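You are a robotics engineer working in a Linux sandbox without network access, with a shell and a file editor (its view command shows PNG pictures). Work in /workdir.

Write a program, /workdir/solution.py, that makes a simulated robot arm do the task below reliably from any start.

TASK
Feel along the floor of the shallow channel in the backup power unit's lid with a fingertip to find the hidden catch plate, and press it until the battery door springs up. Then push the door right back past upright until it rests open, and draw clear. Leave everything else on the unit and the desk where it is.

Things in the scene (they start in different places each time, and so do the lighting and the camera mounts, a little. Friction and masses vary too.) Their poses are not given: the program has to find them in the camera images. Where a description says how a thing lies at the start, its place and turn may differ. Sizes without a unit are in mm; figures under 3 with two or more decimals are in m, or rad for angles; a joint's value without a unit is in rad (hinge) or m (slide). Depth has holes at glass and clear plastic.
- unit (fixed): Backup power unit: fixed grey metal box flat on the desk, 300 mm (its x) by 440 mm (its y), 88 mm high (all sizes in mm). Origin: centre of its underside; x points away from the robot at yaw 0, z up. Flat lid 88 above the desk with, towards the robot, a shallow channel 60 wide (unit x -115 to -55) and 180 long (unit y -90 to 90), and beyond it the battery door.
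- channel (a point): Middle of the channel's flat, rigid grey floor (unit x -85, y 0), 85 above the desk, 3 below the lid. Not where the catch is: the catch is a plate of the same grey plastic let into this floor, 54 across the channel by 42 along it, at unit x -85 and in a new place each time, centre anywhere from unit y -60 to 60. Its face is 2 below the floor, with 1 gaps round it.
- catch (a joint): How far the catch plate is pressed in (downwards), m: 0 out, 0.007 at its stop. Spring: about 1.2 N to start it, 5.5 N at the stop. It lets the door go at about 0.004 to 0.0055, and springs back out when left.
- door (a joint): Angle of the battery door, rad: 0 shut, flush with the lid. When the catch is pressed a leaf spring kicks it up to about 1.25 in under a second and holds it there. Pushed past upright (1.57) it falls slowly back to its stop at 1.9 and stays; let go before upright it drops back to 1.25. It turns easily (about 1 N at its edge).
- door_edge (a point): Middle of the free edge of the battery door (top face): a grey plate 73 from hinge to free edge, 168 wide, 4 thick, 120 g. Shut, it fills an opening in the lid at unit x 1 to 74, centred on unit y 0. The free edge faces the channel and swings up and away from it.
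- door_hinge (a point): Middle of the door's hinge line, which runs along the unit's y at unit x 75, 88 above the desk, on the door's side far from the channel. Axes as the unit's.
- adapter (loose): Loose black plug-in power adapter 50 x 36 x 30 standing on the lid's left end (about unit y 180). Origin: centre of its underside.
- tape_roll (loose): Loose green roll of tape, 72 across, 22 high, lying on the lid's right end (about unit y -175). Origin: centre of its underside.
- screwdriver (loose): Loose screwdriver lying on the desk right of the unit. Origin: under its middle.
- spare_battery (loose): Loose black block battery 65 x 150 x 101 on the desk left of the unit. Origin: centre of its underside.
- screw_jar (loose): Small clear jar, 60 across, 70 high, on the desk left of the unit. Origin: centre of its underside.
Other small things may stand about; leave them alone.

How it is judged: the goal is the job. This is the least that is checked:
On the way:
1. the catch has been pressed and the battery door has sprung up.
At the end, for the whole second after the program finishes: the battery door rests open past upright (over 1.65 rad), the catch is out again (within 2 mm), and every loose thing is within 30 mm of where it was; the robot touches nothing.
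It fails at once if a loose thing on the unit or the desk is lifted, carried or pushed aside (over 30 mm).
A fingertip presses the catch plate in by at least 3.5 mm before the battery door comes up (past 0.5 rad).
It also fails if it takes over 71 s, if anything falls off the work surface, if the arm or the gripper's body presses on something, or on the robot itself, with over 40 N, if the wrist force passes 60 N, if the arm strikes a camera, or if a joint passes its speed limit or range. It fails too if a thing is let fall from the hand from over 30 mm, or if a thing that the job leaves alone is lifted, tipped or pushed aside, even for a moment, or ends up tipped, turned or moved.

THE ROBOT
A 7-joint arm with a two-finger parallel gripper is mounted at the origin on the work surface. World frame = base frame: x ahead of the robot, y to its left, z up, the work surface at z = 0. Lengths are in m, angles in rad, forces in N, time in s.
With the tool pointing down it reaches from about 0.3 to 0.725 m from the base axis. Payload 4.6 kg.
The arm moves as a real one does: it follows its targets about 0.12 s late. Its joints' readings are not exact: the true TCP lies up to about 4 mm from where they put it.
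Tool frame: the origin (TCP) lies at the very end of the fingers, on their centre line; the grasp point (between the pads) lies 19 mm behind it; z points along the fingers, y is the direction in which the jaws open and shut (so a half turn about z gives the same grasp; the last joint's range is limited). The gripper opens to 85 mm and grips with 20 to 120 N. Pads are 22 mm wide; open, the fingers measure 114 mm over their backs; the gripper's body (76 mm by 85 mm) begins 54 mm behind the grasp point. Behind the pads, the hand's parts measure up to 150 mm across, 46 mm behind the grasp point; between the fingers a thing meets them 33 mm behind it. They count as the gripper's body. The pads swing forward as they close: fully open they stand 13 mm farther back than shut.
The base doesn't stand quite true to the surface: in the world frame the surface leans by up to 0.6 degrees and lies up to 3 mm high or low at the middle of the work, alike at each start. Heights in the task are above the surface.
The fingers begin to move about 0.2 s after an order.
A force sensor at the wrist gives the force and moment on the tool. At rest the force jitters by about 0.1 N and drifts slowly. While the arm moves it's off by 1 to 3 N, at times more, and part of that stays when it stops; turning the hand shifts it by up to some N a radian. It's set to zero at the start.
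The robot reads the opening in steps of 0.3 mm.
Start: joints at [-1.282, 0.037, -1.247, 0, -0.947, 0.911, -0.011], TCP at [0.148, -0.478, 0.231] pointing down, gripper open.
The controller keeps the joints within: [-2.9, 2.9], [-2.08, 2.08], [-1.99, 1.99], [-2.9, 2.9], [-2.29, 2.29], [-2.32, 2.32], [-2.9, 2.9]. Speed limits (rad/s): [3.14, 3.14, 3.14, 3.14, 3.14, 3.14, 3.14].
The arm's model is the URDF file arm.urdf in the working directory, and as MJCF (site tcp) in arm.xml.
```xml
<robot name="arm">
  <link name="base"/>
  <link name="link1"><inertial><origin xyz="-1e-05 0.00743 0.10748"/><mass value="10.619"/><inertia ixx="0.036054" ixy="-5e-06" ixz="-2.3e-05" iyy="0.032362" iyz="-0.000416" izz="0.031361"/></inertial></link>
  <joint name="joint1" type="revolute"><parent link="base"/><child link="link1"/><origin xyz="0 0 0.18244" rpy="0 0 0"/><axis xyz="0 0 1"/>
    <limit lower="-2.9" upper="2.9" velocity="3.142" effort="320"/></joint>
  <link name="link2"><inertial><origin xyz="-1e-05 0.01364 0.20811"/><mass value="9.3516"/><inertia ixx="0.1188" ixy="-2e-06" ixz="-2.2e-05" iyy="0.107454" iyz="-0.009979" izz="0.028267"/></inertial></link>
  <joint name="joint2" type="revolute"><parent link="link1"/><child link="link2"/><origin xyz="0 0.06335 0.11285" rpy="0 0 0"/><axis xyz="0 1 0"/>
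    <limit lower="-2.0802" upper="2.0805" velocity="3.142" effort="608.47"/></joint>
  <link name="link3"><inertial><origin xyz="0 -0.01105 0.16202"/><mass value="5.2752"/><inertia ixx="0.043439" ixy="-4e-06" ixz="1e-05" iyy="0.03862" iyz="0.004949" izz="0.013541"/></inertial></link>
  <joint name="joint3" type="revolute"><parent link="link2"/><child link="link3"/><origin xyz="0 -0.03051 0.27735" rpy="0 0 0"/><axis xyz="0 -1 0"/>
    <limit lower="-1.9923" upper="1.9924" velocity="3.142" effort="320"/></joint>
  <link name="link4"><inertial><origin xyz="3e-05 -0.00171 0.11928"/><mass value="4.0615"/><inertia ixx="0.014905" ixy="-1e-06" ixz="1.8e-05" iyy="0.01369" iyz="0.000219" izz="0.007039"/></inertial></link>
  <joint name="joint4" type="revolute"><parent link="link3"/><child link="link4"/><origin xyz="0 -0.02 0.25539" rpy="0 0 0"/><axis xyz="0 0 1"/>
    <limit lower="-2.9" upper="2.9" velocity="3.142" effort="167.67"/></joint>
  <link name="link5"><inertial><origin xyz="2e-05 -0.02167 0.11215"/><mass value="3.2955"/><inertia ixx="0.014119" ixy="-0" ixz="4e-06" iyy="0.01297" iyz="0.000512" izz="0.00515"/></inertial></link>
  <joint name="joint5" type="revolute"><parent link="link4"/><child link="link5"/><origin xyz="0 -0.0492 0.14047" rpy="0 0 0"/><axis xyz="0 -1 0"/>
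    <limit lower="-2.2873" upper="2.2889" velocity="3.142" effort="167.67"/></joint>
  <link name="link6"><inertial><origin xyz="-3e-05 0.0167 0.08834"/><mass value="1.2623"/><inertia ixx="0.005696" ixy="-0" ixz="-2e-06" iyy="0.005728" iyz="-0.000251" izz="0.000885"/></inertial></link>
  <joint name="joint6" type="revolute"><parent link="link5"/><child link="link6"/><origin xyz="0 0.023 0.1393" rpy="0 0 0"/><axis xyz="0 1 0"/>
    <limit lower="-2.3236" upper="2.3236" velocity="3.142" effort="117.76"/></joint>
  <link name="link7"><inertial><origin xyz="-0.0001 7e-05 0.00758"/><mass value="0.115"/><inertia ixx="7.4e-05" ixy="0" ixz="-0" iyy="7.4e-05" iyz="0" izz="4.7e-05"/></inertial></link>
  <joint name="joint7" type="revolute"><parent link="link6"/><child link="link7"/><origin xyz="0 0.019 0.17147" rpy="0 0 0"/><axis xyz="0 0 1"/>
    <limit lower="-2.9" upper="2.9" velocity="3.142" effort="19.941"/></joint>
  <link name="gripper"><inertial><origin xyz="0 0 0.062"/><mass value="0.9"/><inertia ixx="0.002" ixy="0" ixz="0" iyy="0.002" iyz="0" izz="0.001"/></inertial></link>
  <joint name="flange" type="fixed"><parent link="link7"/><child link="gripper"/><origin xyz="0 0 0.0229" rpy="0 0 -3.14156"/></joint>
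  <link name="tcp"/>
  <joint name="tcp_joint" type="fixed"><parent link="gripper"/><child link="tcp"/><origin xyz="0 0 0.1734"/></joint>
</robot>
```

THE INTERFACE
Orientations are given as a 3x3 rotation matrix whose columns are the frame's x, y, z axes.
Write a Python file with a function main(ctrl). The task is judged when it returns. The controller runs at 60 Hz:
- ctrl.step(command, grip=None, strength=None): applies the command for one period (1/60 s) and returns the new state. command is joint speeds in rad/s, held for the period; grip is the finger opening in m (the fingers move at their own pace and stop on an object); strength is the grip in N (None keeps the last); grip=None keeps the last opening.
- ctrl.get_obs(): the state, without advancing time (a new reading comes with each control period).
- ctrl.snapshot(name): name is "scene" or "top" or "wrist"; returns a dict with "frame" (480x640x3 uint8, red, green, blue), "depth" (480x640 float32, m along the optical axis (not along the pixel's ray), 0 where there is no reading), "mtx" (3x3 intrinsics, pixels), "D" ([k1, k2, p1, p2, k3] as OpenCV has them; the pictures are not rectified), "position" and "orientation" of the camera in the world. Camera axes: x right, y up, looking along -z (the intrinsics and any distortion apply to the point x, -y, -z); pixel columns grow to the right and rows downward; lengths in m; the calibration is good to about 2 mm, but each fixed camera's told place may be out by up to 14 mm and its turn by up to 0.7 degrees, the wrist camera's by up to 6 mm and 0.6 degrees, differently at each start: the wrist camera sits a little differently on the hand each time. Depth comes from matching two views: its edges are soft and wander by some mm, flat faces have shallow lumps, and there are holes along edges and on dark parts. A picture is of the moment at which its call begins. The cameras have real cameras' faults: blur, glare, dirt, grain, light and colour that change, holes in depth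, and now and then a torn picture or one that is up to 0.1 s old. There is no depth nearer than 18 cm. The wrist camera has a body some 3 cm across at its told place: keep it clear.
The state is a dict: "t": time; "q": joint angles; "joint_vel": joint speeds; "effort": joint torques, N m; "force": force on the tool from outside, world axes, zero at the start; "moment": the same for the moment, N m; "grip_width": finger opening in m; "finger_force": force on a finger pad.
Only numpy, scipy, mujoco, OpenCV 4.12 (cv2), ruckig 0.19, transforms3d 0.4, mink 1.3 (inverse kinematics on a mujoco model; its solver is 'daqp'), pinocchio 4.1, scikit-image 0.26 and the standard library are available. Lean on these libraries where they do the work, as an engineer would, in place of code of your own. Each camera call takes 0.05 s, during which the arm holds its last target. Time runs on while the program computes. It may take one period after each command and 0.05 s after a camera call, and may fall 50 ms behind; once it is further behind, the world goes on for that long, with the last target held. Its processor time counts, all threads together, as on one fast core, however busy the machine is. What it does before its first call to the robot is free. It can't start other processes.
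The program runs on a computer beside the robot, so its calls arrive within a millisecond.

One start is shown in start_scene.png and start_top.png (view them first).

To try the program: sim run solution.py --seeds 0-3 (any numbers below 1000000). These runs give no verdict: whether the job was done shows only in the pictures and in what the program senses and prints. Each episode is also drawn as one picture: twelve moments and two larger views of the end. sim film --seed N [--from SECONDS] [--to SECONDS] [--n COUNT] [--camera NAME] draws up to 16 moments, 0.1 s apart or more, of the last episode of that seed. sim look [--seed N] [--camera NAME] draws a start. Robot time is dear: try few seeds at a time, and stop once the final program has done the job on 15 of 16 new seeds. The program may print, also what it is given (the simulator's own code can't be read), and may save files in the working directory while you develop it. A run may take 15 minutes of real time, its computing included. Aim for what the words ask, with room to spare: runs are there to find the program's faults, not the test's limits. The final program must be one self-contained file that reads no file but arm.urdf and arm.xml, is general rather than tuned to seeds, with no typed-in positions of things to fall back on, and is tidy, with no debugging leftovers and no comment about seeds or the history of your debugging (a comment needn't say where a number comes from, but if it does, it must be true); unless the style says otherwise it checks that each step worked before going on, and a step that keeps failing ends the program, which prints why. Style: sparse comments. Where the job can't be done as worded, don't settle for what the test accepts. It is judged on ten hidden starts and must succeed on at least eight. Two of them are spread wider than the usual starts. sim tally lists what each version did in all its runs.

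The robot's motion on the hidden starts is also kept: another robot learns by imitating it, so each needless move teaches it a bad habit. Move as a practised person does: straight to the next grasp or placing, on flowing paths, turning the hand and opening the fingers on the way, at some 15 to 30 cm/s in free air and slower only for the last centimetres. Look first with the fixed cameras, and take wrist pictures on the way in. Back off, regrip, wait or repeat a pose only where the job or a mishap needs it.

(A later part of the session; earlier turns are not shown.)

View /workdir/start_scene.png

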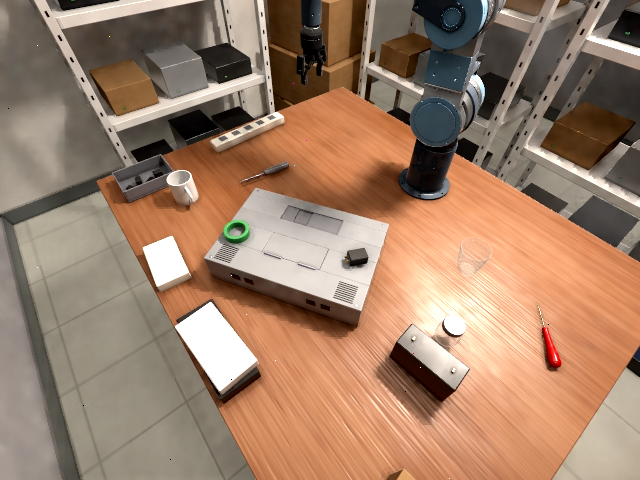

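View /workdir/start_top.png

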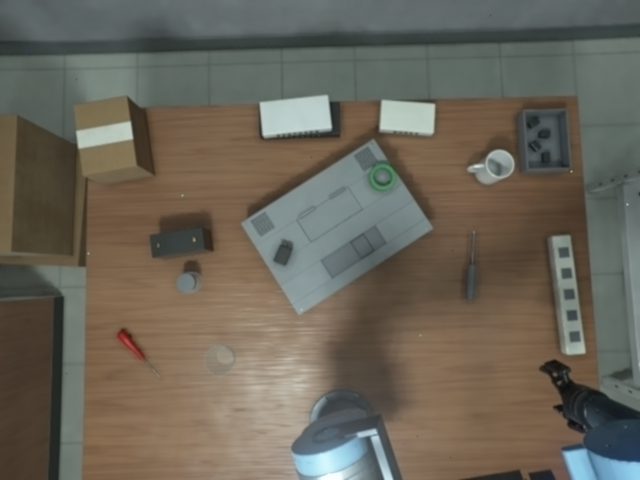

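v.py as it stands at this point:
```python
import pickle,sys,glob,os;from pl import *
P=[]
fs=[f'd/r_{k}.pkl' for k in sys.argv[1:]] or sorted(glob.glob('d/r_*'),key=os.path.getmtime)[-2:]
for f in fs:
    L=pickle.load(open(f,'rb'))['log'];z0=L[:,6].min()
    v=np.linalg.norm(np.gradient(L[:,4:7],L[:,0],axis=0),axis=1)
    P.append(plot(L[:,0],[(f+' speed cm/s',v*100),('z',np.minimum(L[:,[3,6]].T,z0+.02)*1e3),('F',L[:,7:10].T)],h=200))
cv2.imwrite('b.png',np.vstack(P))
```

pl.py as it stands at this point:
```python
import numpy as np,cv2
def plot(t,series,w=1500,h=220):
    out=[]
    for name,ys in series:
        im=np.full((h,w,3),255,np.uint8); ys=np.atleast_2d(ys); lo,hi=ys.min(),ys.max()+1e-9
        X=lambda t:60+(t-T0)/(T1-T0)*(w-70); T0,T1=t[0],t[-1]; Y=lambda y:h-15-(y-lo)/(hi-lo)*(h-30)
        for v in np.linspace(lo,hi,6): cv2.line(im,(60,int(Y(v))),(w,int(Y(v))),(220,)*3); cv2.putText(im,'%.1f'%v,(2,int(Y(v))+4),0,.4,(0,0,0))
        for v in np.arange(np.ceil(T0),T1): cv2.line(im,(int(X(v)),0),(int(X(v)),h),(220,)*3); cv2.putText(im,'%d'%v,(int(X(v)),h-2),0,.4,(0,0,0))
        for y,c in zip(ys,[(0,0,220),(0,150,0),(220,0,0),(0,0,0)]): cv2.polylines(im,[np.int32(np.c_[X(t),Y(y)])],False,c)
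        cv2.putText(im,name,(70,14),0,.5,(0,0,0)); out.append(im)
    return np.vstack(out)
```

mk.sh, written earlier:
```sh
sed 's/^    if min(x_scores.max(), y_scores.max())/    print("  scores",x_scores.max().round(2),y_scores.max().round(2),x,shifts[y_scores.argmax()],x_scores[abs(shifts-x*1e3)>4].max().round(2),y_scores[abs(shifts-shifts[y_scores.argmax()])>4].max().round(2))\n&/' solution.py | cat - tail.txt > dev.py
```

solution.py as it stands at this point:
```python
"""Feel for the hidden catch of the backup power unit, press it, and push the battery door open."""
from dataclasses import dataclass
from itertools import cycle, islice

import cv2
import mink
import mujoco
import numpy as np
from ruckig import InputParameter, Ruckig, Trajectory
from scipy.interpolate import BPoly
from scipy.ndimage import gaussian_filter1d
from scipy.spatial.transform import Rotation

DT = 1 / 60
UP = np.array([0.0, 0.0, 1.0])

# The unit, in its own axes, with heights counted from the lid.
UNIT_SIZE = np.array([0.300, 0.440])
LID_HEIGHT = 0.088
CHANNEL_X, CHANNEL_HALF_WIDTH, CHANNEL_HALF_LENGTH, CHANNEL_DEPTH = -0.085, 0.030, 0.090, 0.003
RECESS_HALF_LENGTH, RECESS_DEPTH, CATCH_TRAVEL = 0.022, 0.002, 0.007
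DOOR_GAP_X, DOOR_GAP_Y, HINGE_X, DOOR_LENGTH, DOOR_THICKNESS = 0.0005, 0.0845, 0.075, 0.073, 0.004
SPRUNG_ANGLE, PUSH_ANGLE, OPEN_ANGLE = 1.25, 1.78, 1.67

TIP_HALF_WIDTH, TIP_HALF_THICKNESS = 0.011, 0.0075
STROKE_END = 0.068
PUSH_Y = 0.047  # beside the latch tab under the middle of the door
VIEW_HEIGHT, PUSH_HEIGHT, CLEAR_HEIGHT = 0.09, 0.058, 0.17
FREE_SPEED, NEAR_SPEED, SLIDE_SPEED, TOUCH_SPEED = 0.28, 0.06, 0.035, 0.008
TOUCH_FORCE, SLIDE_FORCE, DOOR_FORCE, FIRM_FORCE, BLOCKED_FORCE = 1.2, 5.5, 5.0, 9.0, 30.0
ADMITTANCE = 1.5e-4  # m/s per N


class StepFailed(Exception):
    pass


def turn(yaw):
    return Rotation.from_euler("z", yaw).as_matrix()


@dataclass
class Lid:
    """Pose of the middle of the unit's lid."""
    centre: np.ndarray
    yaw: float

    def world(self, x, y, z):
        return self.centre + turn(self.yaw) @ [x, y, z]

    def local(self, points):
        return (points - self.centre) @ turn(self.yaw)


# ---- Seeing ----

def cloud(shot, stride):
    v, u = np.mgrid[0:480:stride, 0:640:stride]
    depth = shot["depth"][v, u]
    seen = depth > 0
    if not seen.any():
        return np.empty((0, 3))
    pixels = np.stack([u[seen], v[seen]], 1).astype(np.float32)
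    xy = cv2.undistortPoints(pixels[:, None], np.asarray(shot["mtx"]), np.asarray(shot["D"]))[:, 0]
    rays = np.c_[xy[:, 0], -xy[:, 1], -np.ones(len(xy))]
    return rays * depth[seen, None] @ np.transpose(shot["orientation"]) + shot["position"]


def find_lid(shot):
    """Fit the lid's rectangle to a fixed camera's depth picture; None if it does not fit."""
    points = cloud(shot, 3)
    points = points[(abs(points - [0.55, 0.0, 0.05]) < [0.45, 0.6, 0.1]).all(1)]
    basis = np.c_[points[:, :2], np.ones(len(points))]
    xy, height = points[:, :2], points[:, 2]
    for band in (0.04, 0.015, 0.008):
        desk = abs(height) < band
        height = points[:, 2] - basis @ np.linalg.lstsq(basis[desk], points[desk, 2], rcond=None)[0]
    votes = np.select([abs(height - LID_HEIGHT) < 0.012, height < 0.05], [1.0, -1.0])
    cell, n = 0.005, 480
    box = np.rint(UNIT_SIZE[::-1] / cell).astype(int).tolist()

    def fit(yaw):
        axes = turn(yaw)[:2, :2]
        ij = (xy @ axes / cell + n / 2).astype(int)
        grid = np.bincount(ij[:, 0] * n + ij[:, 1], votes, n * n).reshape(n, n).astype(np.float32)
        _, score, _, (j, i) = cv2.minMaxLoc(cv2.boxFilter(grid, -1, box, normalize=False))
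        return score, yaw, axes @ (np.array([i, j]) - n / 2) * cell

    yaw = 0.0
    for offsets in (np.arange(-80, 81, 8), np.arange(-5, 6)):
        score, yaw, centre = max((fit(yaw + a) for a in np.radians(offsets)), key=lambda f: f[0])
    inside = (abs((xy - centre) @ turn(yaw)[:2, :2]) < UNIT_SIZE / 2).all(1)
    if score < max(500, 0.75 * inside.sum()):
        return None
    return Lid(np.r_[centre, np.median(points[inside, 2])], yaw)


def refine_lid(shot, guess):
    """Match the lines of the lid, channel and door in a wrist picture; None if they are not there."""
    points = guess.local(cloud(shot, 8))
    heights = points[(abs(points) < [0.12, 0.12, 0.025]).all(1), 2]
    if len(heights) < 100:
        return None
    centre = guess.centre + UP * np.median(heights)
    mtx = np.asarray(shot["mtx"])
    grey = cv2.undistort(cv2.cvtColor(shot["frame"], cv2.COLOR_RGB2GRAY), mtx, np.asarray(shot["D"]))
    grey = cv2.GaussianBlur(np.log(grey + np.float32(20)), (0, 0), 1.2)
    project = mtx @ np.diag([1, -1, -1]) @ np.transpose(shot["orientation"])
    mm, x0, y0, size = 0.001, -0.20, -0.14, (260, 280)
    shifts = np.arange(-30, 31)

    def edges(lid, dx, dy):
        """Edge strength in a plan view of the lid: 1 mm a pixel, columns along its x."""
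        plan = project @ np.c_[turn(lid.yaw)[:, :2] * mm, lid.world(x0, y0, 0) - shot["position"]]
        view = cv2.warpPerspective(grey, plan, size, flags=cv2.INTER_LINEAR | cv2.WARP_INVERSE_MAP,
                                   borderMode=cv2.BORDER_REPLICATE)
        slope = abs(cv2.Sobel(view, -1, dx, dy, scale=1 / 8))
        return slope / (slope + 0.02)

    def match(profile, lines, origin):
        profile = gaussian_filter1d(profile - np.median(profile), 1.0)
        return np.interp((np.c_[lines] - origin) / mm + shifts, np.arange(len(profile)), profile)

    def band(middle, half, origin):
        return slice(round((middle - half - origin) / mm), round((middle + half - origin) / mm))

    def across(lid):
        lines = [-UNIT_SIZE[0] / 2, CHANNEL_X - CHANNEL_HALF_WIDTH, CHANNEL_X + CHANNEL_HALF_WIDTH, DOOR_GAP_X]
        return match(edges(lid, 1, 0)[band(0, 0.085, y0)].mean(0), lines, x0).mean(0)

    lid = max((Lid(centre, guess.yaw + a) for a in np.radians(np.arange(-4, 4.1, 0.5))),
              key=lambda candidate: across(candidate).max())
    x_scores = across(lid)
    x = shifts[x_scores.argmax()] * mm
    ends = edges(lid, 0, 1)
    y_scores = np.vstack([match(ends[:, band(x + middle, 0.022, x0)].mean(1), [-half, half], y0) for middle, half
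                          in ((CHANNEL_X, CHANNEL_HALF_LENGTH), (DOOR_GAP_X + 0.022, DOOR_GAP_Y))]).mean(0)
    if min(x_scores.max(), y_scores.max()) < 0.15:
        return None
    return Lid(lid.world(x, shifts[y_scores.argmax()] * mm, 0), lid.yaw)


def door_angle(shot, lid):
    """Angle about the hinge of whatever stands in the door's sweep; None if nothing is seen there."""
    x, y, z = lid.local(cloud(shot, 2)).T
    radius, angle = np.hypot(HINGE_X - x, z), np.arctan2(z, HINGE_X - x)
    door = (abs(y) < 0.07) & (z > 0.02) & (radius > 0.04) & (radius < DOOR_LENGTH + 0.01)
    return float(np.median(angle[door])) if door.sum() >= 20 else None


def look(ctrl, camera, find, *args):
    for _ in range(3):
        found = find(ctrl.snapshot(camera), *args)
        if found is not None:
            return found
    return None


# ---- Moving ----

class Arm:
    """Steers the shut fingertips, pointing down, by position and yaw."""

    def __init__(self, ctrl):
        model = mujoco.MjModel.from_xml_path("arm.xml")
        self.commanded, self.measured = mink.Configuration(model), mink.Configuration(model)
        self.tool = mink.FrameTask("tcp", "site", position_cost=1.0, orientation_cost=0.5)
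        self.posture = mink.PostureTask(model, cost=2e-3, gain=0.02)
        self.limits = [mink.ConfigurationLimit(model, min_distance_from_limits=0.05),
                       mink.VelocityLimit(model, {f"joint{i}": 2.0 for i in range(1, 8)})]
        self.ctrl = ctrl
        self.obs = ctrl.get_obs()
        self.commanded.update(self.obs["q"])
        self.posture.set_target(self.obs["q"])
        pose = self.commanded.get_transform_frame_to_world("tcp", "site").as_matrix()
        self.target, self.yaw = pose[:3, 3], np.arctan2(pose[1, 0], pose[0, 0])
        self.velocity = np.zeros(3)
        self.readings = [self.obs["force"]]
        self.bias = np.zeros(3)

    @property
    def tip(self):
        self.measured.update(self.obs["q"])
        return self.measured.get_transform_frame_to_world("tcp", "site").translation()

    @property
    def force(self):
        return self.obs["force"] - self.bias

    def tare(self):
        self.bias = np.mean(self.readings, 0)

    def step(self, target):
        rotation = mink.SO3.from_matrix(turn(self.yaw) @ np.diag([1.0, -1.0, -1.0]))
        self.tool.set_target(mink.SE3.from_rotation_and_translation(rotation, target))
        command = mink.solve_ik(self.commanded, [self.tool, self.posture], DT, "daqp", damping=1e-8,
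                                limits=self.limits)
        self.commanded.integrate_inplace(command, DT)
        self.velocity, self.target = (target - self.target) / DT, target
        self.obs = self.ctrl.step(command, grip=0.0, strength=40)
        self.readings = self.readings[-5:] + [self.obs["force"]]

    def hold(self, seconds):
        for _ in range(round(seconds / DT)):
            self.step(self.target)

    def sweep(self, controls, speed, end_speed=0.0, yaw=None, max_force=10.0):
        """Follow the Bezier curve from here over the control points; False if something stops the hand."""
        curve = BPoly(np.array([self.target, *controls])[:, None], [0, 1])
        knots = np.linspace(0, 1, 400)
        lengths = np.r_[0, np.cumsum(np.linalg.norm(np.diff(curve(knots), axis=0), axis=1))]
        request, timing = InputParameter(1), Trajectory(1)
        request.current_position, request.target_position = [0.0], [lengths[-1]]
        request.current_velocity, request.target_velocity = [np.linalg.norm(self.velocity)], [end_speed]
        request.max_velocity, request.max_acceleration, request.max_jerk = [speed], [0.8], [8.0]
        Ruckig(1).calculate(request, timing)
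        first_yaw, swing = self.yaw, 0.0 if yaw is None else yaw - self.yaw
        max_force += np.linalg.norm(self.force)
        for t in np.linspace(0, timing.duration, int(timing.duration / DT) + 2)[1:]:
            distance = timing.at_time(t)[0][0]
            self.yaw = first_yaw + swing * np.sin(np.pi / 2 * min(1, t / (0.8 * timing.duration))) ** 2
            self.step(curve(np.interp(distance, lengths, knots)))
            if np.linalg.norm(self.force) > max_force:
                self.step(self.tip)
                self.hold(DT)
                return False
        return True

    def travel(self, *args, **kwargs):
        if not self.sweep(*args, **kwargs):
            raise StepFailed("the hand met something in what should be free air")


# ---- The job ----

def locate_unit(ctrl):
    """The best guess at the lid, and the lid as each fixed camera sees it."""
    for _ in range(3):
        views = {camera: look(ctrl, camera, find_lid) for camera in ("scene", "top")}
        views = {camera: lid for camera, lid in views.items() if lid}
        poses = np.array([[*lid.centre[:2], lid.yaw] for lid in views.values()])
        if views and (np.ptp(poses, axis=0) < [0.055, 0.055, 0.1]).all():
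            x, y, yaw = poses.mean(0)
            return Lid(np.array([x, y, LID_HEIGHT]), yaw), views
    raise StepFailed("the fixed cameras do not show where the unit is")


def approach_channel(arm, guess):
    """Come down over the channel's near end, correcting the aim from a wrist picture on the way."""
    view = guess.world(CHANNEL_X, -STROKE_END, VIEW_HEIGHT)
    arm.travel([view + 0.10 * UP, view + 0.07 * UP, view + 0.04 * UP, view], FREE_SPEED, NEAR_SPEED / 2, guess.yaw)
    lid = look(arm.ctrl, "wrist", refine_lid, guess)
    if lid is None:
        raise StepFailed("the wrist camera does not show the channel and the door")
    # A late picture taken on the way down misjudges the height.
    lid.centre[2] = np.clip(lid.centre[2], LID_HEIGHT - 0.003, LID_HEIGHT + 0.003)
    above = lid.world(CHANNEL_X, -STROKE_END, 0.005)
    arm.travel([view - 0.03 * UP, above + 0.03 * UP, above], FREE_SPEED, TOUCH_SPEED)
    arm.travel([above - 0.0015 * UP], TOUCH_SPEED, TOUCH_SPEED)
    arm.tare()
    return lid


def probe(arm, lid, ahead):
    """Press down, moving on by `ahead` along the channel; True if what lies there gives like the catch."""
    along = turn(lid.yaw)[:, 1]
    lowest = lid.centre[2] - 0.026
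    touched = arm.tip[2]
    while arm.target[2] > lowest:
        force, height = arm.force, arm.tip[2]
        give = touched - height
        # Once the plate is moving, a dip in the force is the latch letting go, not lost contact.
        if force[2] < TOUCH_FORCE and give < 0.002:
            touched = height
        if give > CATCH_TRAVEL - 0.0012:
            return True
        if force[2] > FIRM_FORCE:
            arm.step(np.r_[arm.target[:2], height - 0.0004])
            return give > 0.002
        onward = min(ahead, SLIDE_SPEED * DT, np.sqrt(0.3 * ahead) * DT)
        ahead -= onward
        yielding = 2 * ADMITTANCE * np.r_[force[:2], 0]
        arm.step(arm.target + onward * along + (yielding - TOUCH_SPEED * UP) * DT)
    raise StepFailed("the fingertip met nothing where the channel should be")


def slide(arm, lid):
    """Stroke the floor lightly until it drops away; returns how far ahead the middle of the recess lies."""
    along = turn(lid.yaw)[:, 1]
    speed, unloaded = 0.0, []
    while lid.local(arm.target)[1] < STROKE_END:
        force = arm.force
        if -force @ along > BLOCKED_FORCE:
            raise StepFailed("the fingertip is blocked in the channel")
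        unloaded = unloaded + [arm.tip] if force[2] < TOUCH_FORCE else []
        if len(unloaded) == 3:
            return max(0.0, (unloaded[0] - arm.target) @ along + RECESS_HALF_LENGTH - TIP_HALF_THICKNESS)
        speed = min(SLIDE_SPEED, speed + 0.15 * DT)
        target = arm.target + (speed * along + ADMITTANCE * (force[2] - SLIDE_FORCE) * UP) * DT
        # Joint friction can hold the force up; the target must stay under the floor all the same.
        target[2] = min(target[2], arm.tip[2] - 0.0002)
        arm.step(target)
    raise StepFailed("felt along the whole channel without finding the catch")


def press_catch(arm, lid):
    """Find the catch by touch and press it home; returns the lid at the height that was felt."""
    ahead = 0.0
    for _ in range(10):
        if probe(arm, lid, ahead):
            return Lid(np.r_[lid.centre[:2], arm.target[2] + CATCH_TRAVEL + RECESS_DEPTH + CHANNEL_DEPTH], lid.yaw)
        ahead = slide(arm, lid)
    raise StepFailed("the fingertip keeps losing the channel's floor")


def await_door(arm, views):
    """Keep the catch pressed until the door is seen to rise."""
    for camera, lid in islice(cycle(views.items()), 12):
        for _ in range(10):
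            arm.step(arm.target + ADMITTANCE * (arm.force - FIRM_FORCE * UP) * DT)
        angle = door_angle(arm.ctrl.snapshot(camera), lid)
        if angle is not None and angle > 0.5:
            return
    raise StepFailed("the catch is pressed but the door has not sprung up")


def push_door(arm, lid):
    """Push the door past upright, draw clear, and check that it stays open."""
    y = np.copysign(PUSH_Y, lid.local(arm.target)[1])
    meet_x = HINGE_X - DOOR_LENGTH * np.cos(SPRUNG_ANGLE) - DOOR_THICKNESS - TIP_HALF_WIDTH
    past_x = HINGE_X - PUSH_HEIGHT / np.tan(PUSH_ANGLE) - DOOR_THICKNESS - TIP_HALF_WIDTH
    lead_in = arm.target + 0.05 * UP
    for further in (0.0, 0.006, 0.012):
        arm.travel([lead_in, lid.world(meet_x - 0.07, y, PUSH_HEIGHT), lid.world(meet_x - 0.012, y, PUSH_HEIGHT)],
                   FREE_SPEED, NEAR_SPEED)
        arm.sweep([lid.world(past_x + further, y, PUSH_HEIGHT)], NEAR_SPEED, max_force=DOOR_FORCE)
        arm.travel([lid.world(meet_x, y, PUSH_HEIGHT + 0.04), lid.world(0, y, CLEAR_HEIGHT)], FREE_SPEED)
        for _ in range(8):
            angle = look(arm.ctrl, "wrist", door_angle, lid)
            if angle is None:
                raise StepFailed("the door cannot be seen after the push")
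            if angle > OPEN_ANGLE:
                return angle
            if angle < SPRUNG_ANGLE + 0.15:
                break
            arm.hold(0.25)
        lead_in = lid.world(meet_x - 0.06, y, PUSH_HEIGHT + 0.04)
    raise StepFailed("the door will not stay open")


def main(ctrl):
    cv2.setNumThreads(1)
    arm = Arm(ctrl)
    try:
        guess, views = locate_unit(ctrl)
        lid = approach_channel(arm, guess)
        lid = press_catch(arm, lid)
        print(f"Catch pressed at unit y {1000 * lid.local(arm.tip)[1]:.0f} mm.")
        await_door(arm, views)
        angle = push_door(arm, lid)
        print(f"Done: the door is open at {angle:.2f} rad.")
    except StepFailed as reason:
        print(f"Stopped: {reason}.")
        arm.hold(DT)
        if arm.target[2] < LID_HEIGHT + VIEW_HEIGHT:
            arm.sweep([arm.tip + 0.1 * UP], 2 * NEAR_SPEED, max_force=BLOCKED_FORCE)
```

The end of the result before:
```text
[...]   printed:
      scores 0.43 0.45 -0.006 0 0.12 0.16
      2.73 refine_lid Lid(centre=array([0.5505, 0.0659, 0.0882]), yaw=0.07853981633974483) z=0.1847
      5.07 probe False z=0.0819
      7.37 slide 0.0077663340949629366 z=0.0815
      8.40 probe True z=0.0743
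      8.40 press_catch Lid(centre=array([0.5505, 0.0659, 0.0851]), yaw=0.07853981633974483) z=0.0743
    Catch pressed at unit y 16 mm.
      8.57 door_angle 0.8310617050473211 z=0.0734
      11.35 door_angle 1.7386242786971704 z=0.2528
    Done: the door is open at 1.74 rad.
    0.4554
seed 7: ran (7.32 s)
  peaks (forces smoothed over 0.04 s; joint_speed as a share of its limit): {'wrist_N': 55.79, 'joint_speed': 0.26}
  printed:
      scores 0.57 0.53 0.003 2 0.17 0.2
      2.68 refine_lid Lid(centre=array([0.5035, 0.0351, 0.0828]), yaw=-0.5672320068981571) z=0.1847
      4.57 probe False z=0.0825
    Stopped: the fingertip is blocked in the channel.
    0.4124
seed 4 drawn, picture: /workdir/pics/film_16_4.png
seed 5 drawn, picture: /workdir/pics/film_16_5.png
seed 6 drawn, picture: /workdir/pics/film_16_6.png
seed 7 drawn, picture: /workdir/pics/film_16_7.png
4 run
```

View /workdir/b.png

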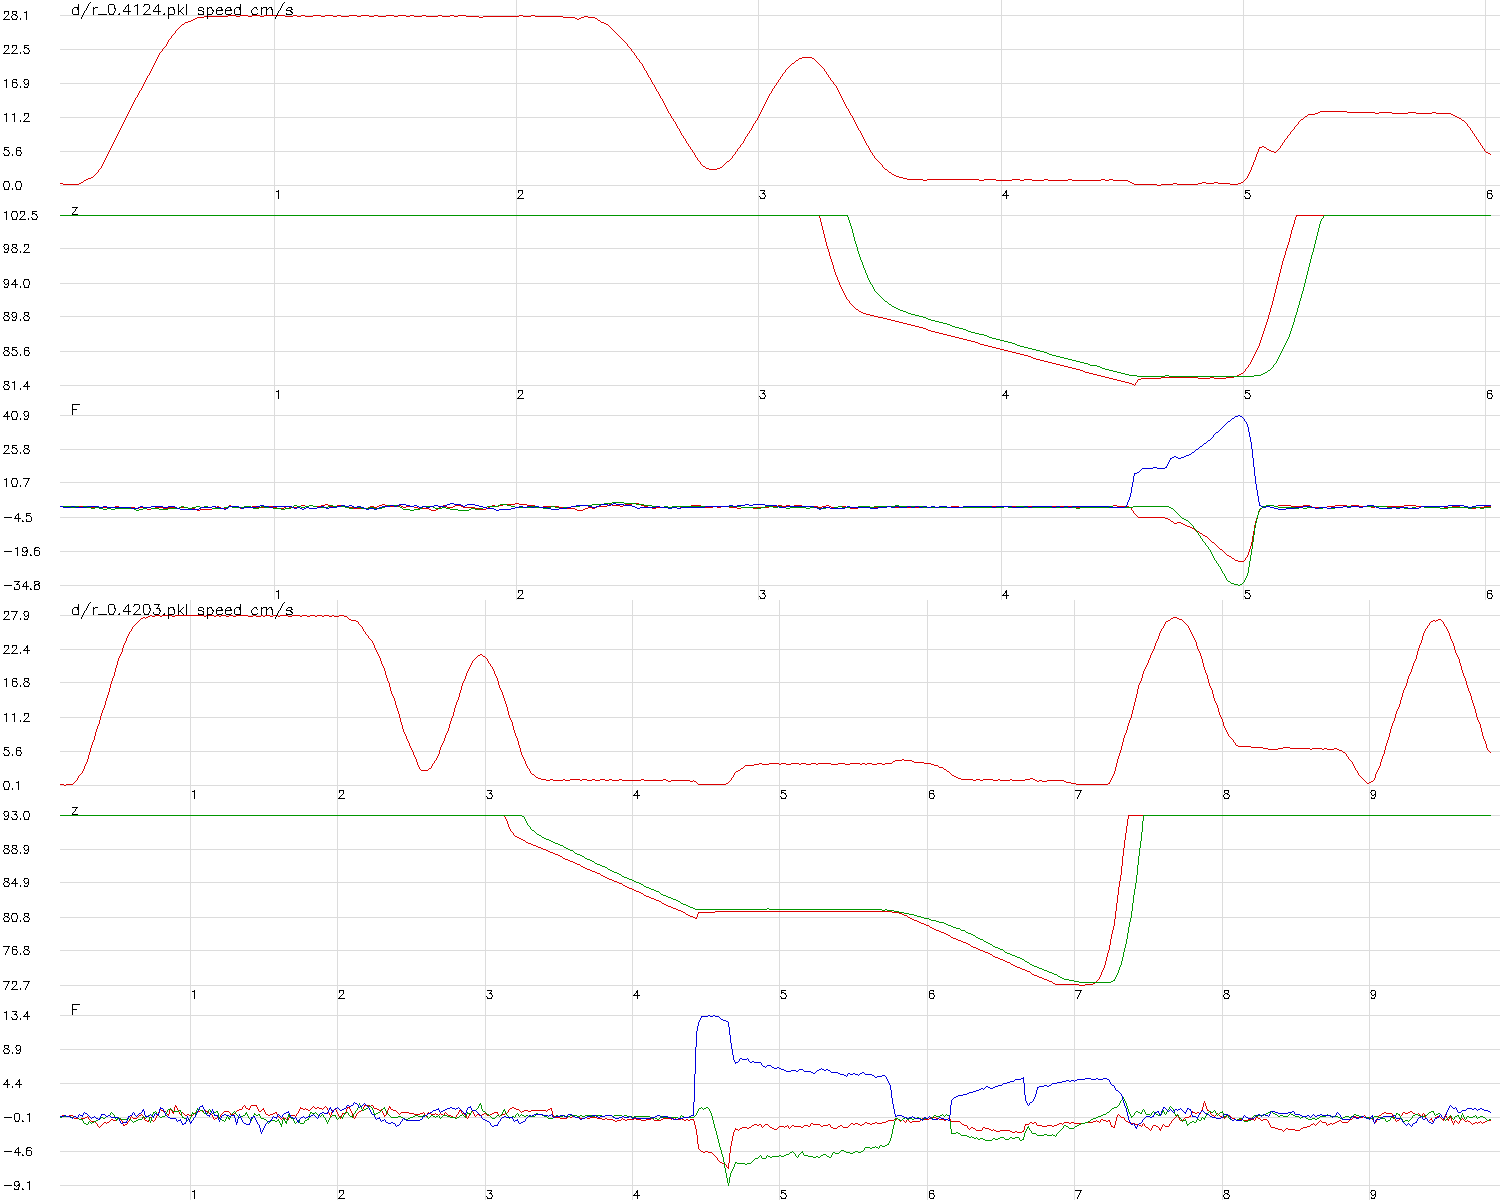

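```bash
cd /workdir; python - <<'E'
s=open('solution.py').read()
def r(a,b):
    global s
    assert s.count(a)==1,a
    s=s.replace(a,b)
r('''def approach_channel(arm, guess):
    """Come down over the channel's near end, correcting''','''def stroke_sense(lid):
    """Which way along the unit's y to stroke: a fingertip shoved away from the base wedges on the floor."""
    middle = lid.world(CHANNEL_X, 0, 0)[:2]
    outward = turn(lid.yaw)[:2, 1] @ middle / np.linalg.norm(middle)
    return 1 if outward < 0.1 else -1


def approach_channel(arm, guess, sense):
    """Come down over the start of the stroke, correcting''')
s=s.replace("CHANNEL_X, -STROKE_END","CHANNEL_X, -sense * STROKE_END")
r("def probe(arm, lid, ahead)","def probe(arm, lid, along, ahead)")
r("def slide(arm, lid)","def slide(arm, lid, along)")
s=s.replace("    along = turn(lid.yaw)[:, 1]\n","")
r("while lid.local(arm.target)[1] < STROKE_END","while (arm.target - lid.centre) @ along < STROKE_END")
r("def press_catch(arm, lid)","def press_catch(arm, lid, sense)")
r("    ahead = 0.0\n","    along, ahead = sense * turn(lid.yaw)[:, 1], 0.0\n")
r("if probe(arm, lid, ahead)","if probe(arm, lid, along, ahead)")
r("= slide(arm, lid)","= slide(arm, lid, along)")
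r("        lid = approach_channel(arm, guess)\n        lid = press_catch(arm, lid)","        sense = stroke_sense(guess)\n        lid = approach_channel(arm, guess, sense)\n        lid = press_catch(arm, lid, sense)")
r("""        target = arm.target + (speed * along + ADMITTANCE * (force[2] - SLIDE_FORCE) * UP) * DT
        # Joint friction can hold the force up; the target must stay under the floor all the same.
        target[2] = min(target[2], arm.tip[2] - 0.0002)
""","""        excess = force[2] - SLIDE_FORCE
        target = arm.target + (speed * along + ADMITTANCE * excess * UP) * DT
        # The target may lie above the floor only for as long as friction holds the force up.
        target[2] = min(target[2], arm.tip[2] - 0.0002 + max(0.0, excess) / ARM_STIFFNESS)
""")
r("height - 0.0004","height - SLIDE_FORCE / ARM_STIFFNESS")
r("# m/s per N\n","# m/s per N\nARM_STIFFNESS = 17e3  # N/m\n")
r("9.0, 30.0","9.0, 20.0")
r('''            raise StepFailed("the fingertip is blocked''','''            arm.step(arm.tip)
            raise StepFailed("the fingertip is blocked''')
open('solution.py','w').write(s)
E
cat >> tail.txt <<'E'
_pd=push_door
def push_door(arm,lid):
    r=_pd(arm,lid)
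    for _ in range(4): arm.hold(.3); door_angle(arm.ctrl.snapshot('wrist'),lid)
    return r
E
sh mk.sh; sim run dev.py --seeds 5-7; python v.py 0.4124 0.4317
```

View /workdir/b.png

```text
seed 5: ran (14.2 s)
  peaks (forces smoothed over 0.04 s; joint_speed as a share of its limit): {'wrist_N': 13.83, 'joint_speed': 0.26}
  printed:
      scores 0.47 0.68 0.001 0 0.18 0.18
      3.35 refine_lid Lid(centre=array([0.5496, 0.1189, 0.0807]), yaw=-0.12217304763960307) z=0.1844
      5.32 probe False z=0.0818
      7.45 slide 0.00924089331194371 z=0.0816
      8.50 probe True z=0.0742
      8.50 press_catch Lid(centre=array([0.5496, 0.1189, 0.0851]), yaw=-0.12217304763960307) z=0.0742
    Catch pressed at unit y -12 mm.
      8.67 door_angle 0.7707053604994816 z=0.0733
      11.45 door_angle 1.8599124985688507 z=0.2528
      11.80 door_angle 1.8593570049352413 z=0.2550
      12.15 door_angle 1.8597692838792854 z=0.2554
      12.50 door_angle 1.8581084781424488 z=0.2556
      12.85 door_angle 1.857858070203859 z=0.2554
    Done: the door is open at 1.86 rad.
    0.4317
seed 6: ran (14.12 s)
  peaks (forces smoothed over 0.04 s; joint_speed as a share of its limit): {'wrist_N': 15.26, 'joint_speed': 0.29}
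  printed:
      scores 0.43 0.45 -0.006 0 0.12 0.16
      2.73 refine_lid Lid(centre=array([0.5505, 0.0659, 0.0882]), yaw=0.07853981633974483) z=0.1847
      5.07 probe False z=0.0819
      7.37 slide 0.007918976467374534 z=0.0816
      8.42 probe True z=0.0742
      8.42 press_catch Lid(centre=array([0.5505, 0.0659, 0.085 ]), yaw=0.07853981633974483) z=0.0742
    Catch pressed at unit y 17 mm.
      8.58 door_angle 0.8407096878823654 z=0.0733
      11.37 door_angle 1.7374759892701468 z=0.2527
      11.72 door_angle 1.7978648778601092 z=0.2549
      12.07 door_angle 1.8430144188139765 z=0.2555
      12.42 door_angle 1.843142007615072 z=0.2553
      12.77 door_angle 1.8441892851467483 z=0.2552
    Done: the door is open at 1.74 rad.
    0.4554
seed 7: ran (12.4 s)
  peaks (forces smoothed over 0.04 s; joint_speed as a share of its limit): {'wrist_N': 14.41, 'joint_speed': 0.25}
  printed:
      scores 0.65 0.63 0.005 1 0.22 0.2
      3.17 refine_lid Lid(centre=array([0.5046, 0.0331, 0.083 ]), yaw=-0.5846852994181004) z=0.1844
      5.13 probe False z=0.0819
      5.68 slide 0.009249581745528479 z=0.0816
      6.72 probe True z=0.0743
      6.72 press_catch Lid(centre=array([0.5046, 0.0331, 0.0853]), yaw=-0.5846852994181004) z=0.0743
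    Catch pressed at unit y 44 mm.
      6.88 door_angle 0.8120952073828149 z=0.0734
      9.65 door_angle 1.8493450901042783 z=0.2530
      10.00 door_angle 1.8731147162847819 z=0.2551
      10.35 door_angle 1.8712527950257098 z=0.2553
      10.70 door_angle 1.871326645886222 z=0.2556
      11.05 door_angle 1.8745655522163802 z=0.2557
    Done: the door is open at 1.85 rad.
    0.4124
seed 5 drawn, picture: /workdir/pics/film_19_5.png
seed 6 drawn, picture: /workdir/pics/film_19_6.png
seed 7 drawn, picture: /workdir/pics/film_19_7.png
3 run
```

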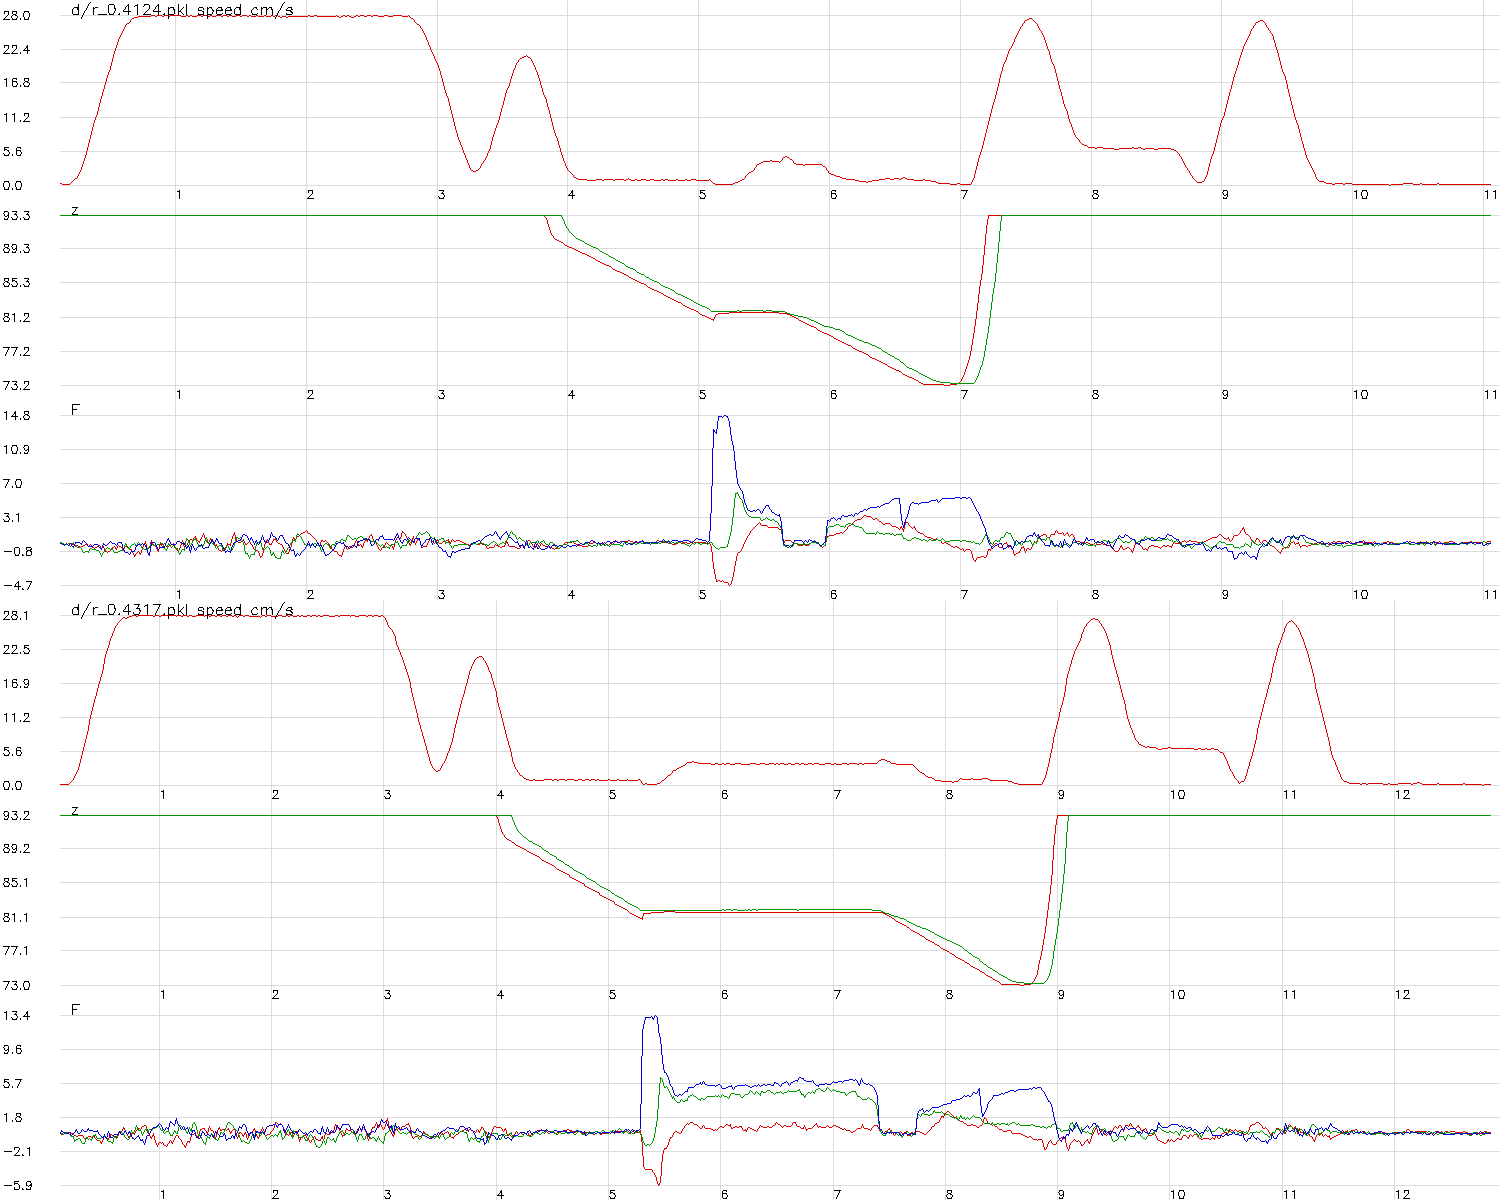

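```bash
cd /workdir; sed -i 's/1.25, 1.78, 1.67/1.25, 1.82, 1.77/' solution.py; sh mk.sh
sed 's/^STROKE_END = 0.068/STROKE_END = 0.060/; s/return 1 if outward < 0.1 else -1/return -1/; s/for further in (0.0,/for further in (-0.02,/' dev.py > dev2.py; sim run dev2.py --seeds 0; sim run dev.py --seeds 1-3; python v.py 0.4450 0.4361
```

View /workdir/b.png

```text
seed 0: ran (13.77 s)
  peaks (forces smoothed over 0.04 s; joint_speed as a share of its limit): {'wrist_N': 14.6, 'joint_speed': 0.28}
  printed:
      scores 0.61 0.68 -0.002 1 0.21 0.21
      2.73 refine_lid Lid(centre=array([ 0.5284, -0.0414,  0.0846]), yaw=0.061086523819801536) z=0.1847
      5.50 probe True z=0.0754
      5.50 press_catch Lid(centre=array([ 0.5284, -0.0414,  0.0871]), yaw=0.061086523819801536) z=0.0754
    Catch pressed at unit y 60 mm.
      5.67 door_angle 0.5631282063932345 z=0.0754
      8.10 door_angle 1.2199942245981261 z=0.2550
      11.02 door_angle 1.849000143787476 z=0.2547
      11.37 door_angle 1.8496969254063265 z=0.2569
      11.72 door_angle 1.8513072565114748 z=0.2572
      12.07 door_angle 1.8522892149363857 z=0.2574
      12.42 door_angle 1.8509916514769147 z=0.2576
    Done: the door is open at 1.85 rad.
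    0.4450
seed 0 drawn, picture: /workdir/pics/film_20_0.png
1 run
seed 1: ran (12.67 s)
  peaks (forces smoothed over 0.04 s; joint_speed as a share of its limit): {'wrist_N': 15.42, 'joint_speed': 0.3}
  printed:
      scores 0.63 0.65 -0.005 -4 0.19 0.21
      2.50 refine_lid Lid(centre=array([ 0.5555, -0.0298,  0.0845]), yaw=0.1658062789394613) z=0.1847
      4.48 probe False z=0.0818
      5.88 slide 0.008524032312350358 z=0.0815
      6.93 probe True z=0.0741
      6.93 press_catch Lid(centre=array([ 0.5555, -0.0298,  0.085 ]), yaw=0.1658062789394613) z=0.0741
    Catch pressed at unit y -15 mm.
      7.10 door_angle 0.8332407229911908 z=0.0732
      9.92 door_angle 1.8263434414649775 z=0.2527
      10.27 door_angle 1.850009569786817 z=0.2550
      10.62 door_angle 1.850674496904042 z=0.2556
      10.97 door_angle 1.8500361305895663 z=0.2553
      11.32 door_angle 1.849647871261706 z=0.2553
    Done: the door is open at 1.83 rad.
    0.4176
seed 2: ran (14.8 s)
  peaks (forces smoothed over 0.04 s; joint_speed as a share of its limit): {'wrist_N': 15.27, 'joint_speed': 0.31}
  printed:
      scores 0.62 0.66 -0.011 -10 0.19 0.19
      2.82 refine_lid Lid(centre=array([0.5925, 0.0482, 0.0806]), yaw=0.05235987755982989) z=0.1845
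      4.82 probe False z=0.0817
      7.43 slide 0.007808925084468021 z=0.0813
      8.48 probe True z=0.0740
      8.48 press_catch Lid(centre=array([0.5925, 0.0482, 0.0848]), yaw=0.05235987755982989) z=0.0740
    Catch pressed at unit y 27 mm.
      8.65 door_angle 0.846170135358579 z=0.0731
      11.45 door_angle 1.717275504017927 z=0.2524
      11.75 door_angle 1.7515308020526466 z=0.2547
      12.05 door_angle 1.793947053656986 z=0.2551
      12.40 door_angle 1.8719327288770358 z=0.2550
      12.75 door_angle 1.882286371982649 z=0.2549
      13.10 door_angle 1.8813783649240734 z=0.2549
      13.45 door_angle 1.8813962886539706 z=0.2550
    Done: the door is open at 1.79 rad.
    0.4361
seed 3: ran (14.1 s)
  peaks (forces smoothed over 0.04 s; joint_speed as a share of its limit): {'wrist_N': 13.94, 'joint_speed': 0.28}
  printed:
      scores 0.69 0.66 -0.003 3 0.21 0.2
      3.18 refine_lid Lid(centre=array([0.5826, 0.0604, 0.0859]), yaw=-0.017453292519943295) z=0.1844
      5.27 probe False z=0.0817
      7.33 slide 0.00854512989596689 z=0.0814
      8.37 probe True z=0.0741
      8.37 press_catch Lid(centre=array([0.5826, 0.0604, 0.0851]), yaw=-0.017453292519943295) z=0.0741
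    Catch pressed at unit y -9 mm.
      8.53 door_angle 0.8524271776792365 z=0.0733
      11.35 door_angle 1.82953182861269 z=0.2527
      11.70 door_angle 1.8292981680818228 z=0.2551
      12.05 door_angle 1.8299350175649651 z=0.2554
      12.40 door_angle 1.8262822267367682 z=0.2553
      12.75 door_angle 1.827754737839764 z=0.2553
    Done: the door is open at 1.83 rad.
    0.4482
seed 1 drawn, picture: /workdir/pics/film_23_1.png
seed 2 drawn, picture: /workdir/pics/film_23_2.png
seed 3 drawn, picture: /workdir/pics/film_23_3.png
3 run
```

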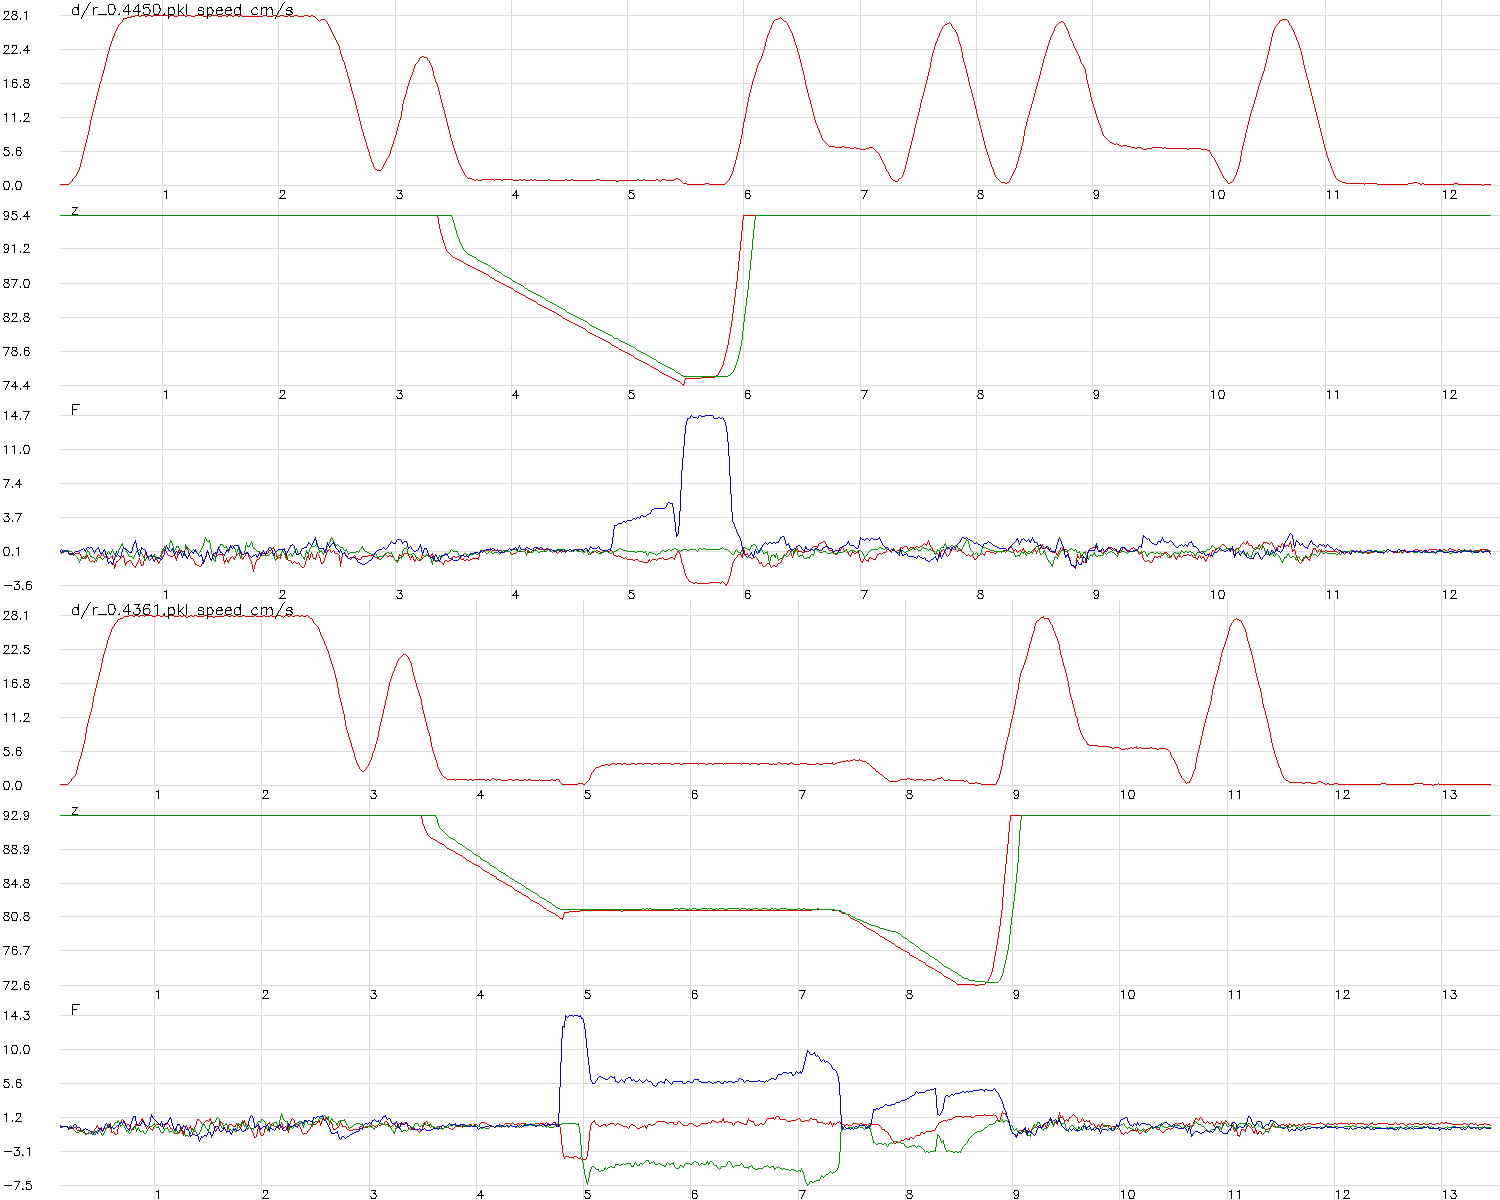

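```bash
cd /workdir; python - <<'E'
s=open('solution.py').read()
def r(a,b):
    global s
    assert s.count(a)==1,a
    s=s.replace(a,b)
r("    touched = arm.tip[2]\n","    touched, shifted = arm.tip[2], False\n")
r("""            return give > 0.002
""","""            if give < 0.002 or shifted:
                return shifted
            # The plate gave but stopped short: the finger's shoulder rests on the rim behind it.
            arm.sweep([arm.target + TIP_HALF_THICKNESS * along], SLIDE_SPEED)
            ahead, shifted = 0.0, True
""")
open('solution.py','w').write(s)
import pickle,glob;from pl import *
P=[];C=[]
for f in sorted(glob.glob('d/r_*')):
    R=pickle.load(open(f,'rb'));L=R['log'];cc,yaw=[e[2] for e in R['ev'] if e[0]=='press_catch'][0];ex=np.array([np.cos(yaw),np.sin(yaw),0])
    x=(L[:,4:7]-cc)@ex*1e3;m=(abs(L[:,6]-cc[2]-.058)<.002)&(x>22);F=L[m,7:10]@ex;x=x[m]
    d=[F[i-3:i].mean()-F[i:i+3].mean() for i in range(3,28)];i=3+np.argmax(d)
    print(f,'contact x %.1f step %.1f'%(x[i],max(d)),'end %.1f Fmin %.1f'%(x.max(),F.min()))
    C.append(cv2.resize(R['shots'][2][2]['frame'][270:350,220:330,::-1],None,fx=2,fy=2))
cv2.imwrite('a.png',np.hstack(C))
E
```

View /workdir/a.png

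```text
d/r_0.4124.pkl contact x 39.3 step 0.6 end 72.2 Fmin -1.1
d/r_0.4176.pkl contact x 40.4 step 0.9 end 74.6 Fmin -1.3
d/r_0.4203.pkl contact x 38.3 step 1.0 end 72.2 Fmin -1.9
d/r_0.4317.pkl contact x 34.2 step 0.9 end 72.2 Fmin -1.2
d/r_0.4361.pkl contact x 43.5 step 0.8 end 74.6 Fmin -1.0
d/r_0.4450.pkl contact x 41.5 step 0.8 end 80.6 Fmin -1.2
d/r_0.4482.pkl contact x 38.4 step 1.0 end 74.6 Fmin -1.2
d/r_0.4554.pkl contact x 40.3 step 1.1 end 72.2 Fmin -1.2
```

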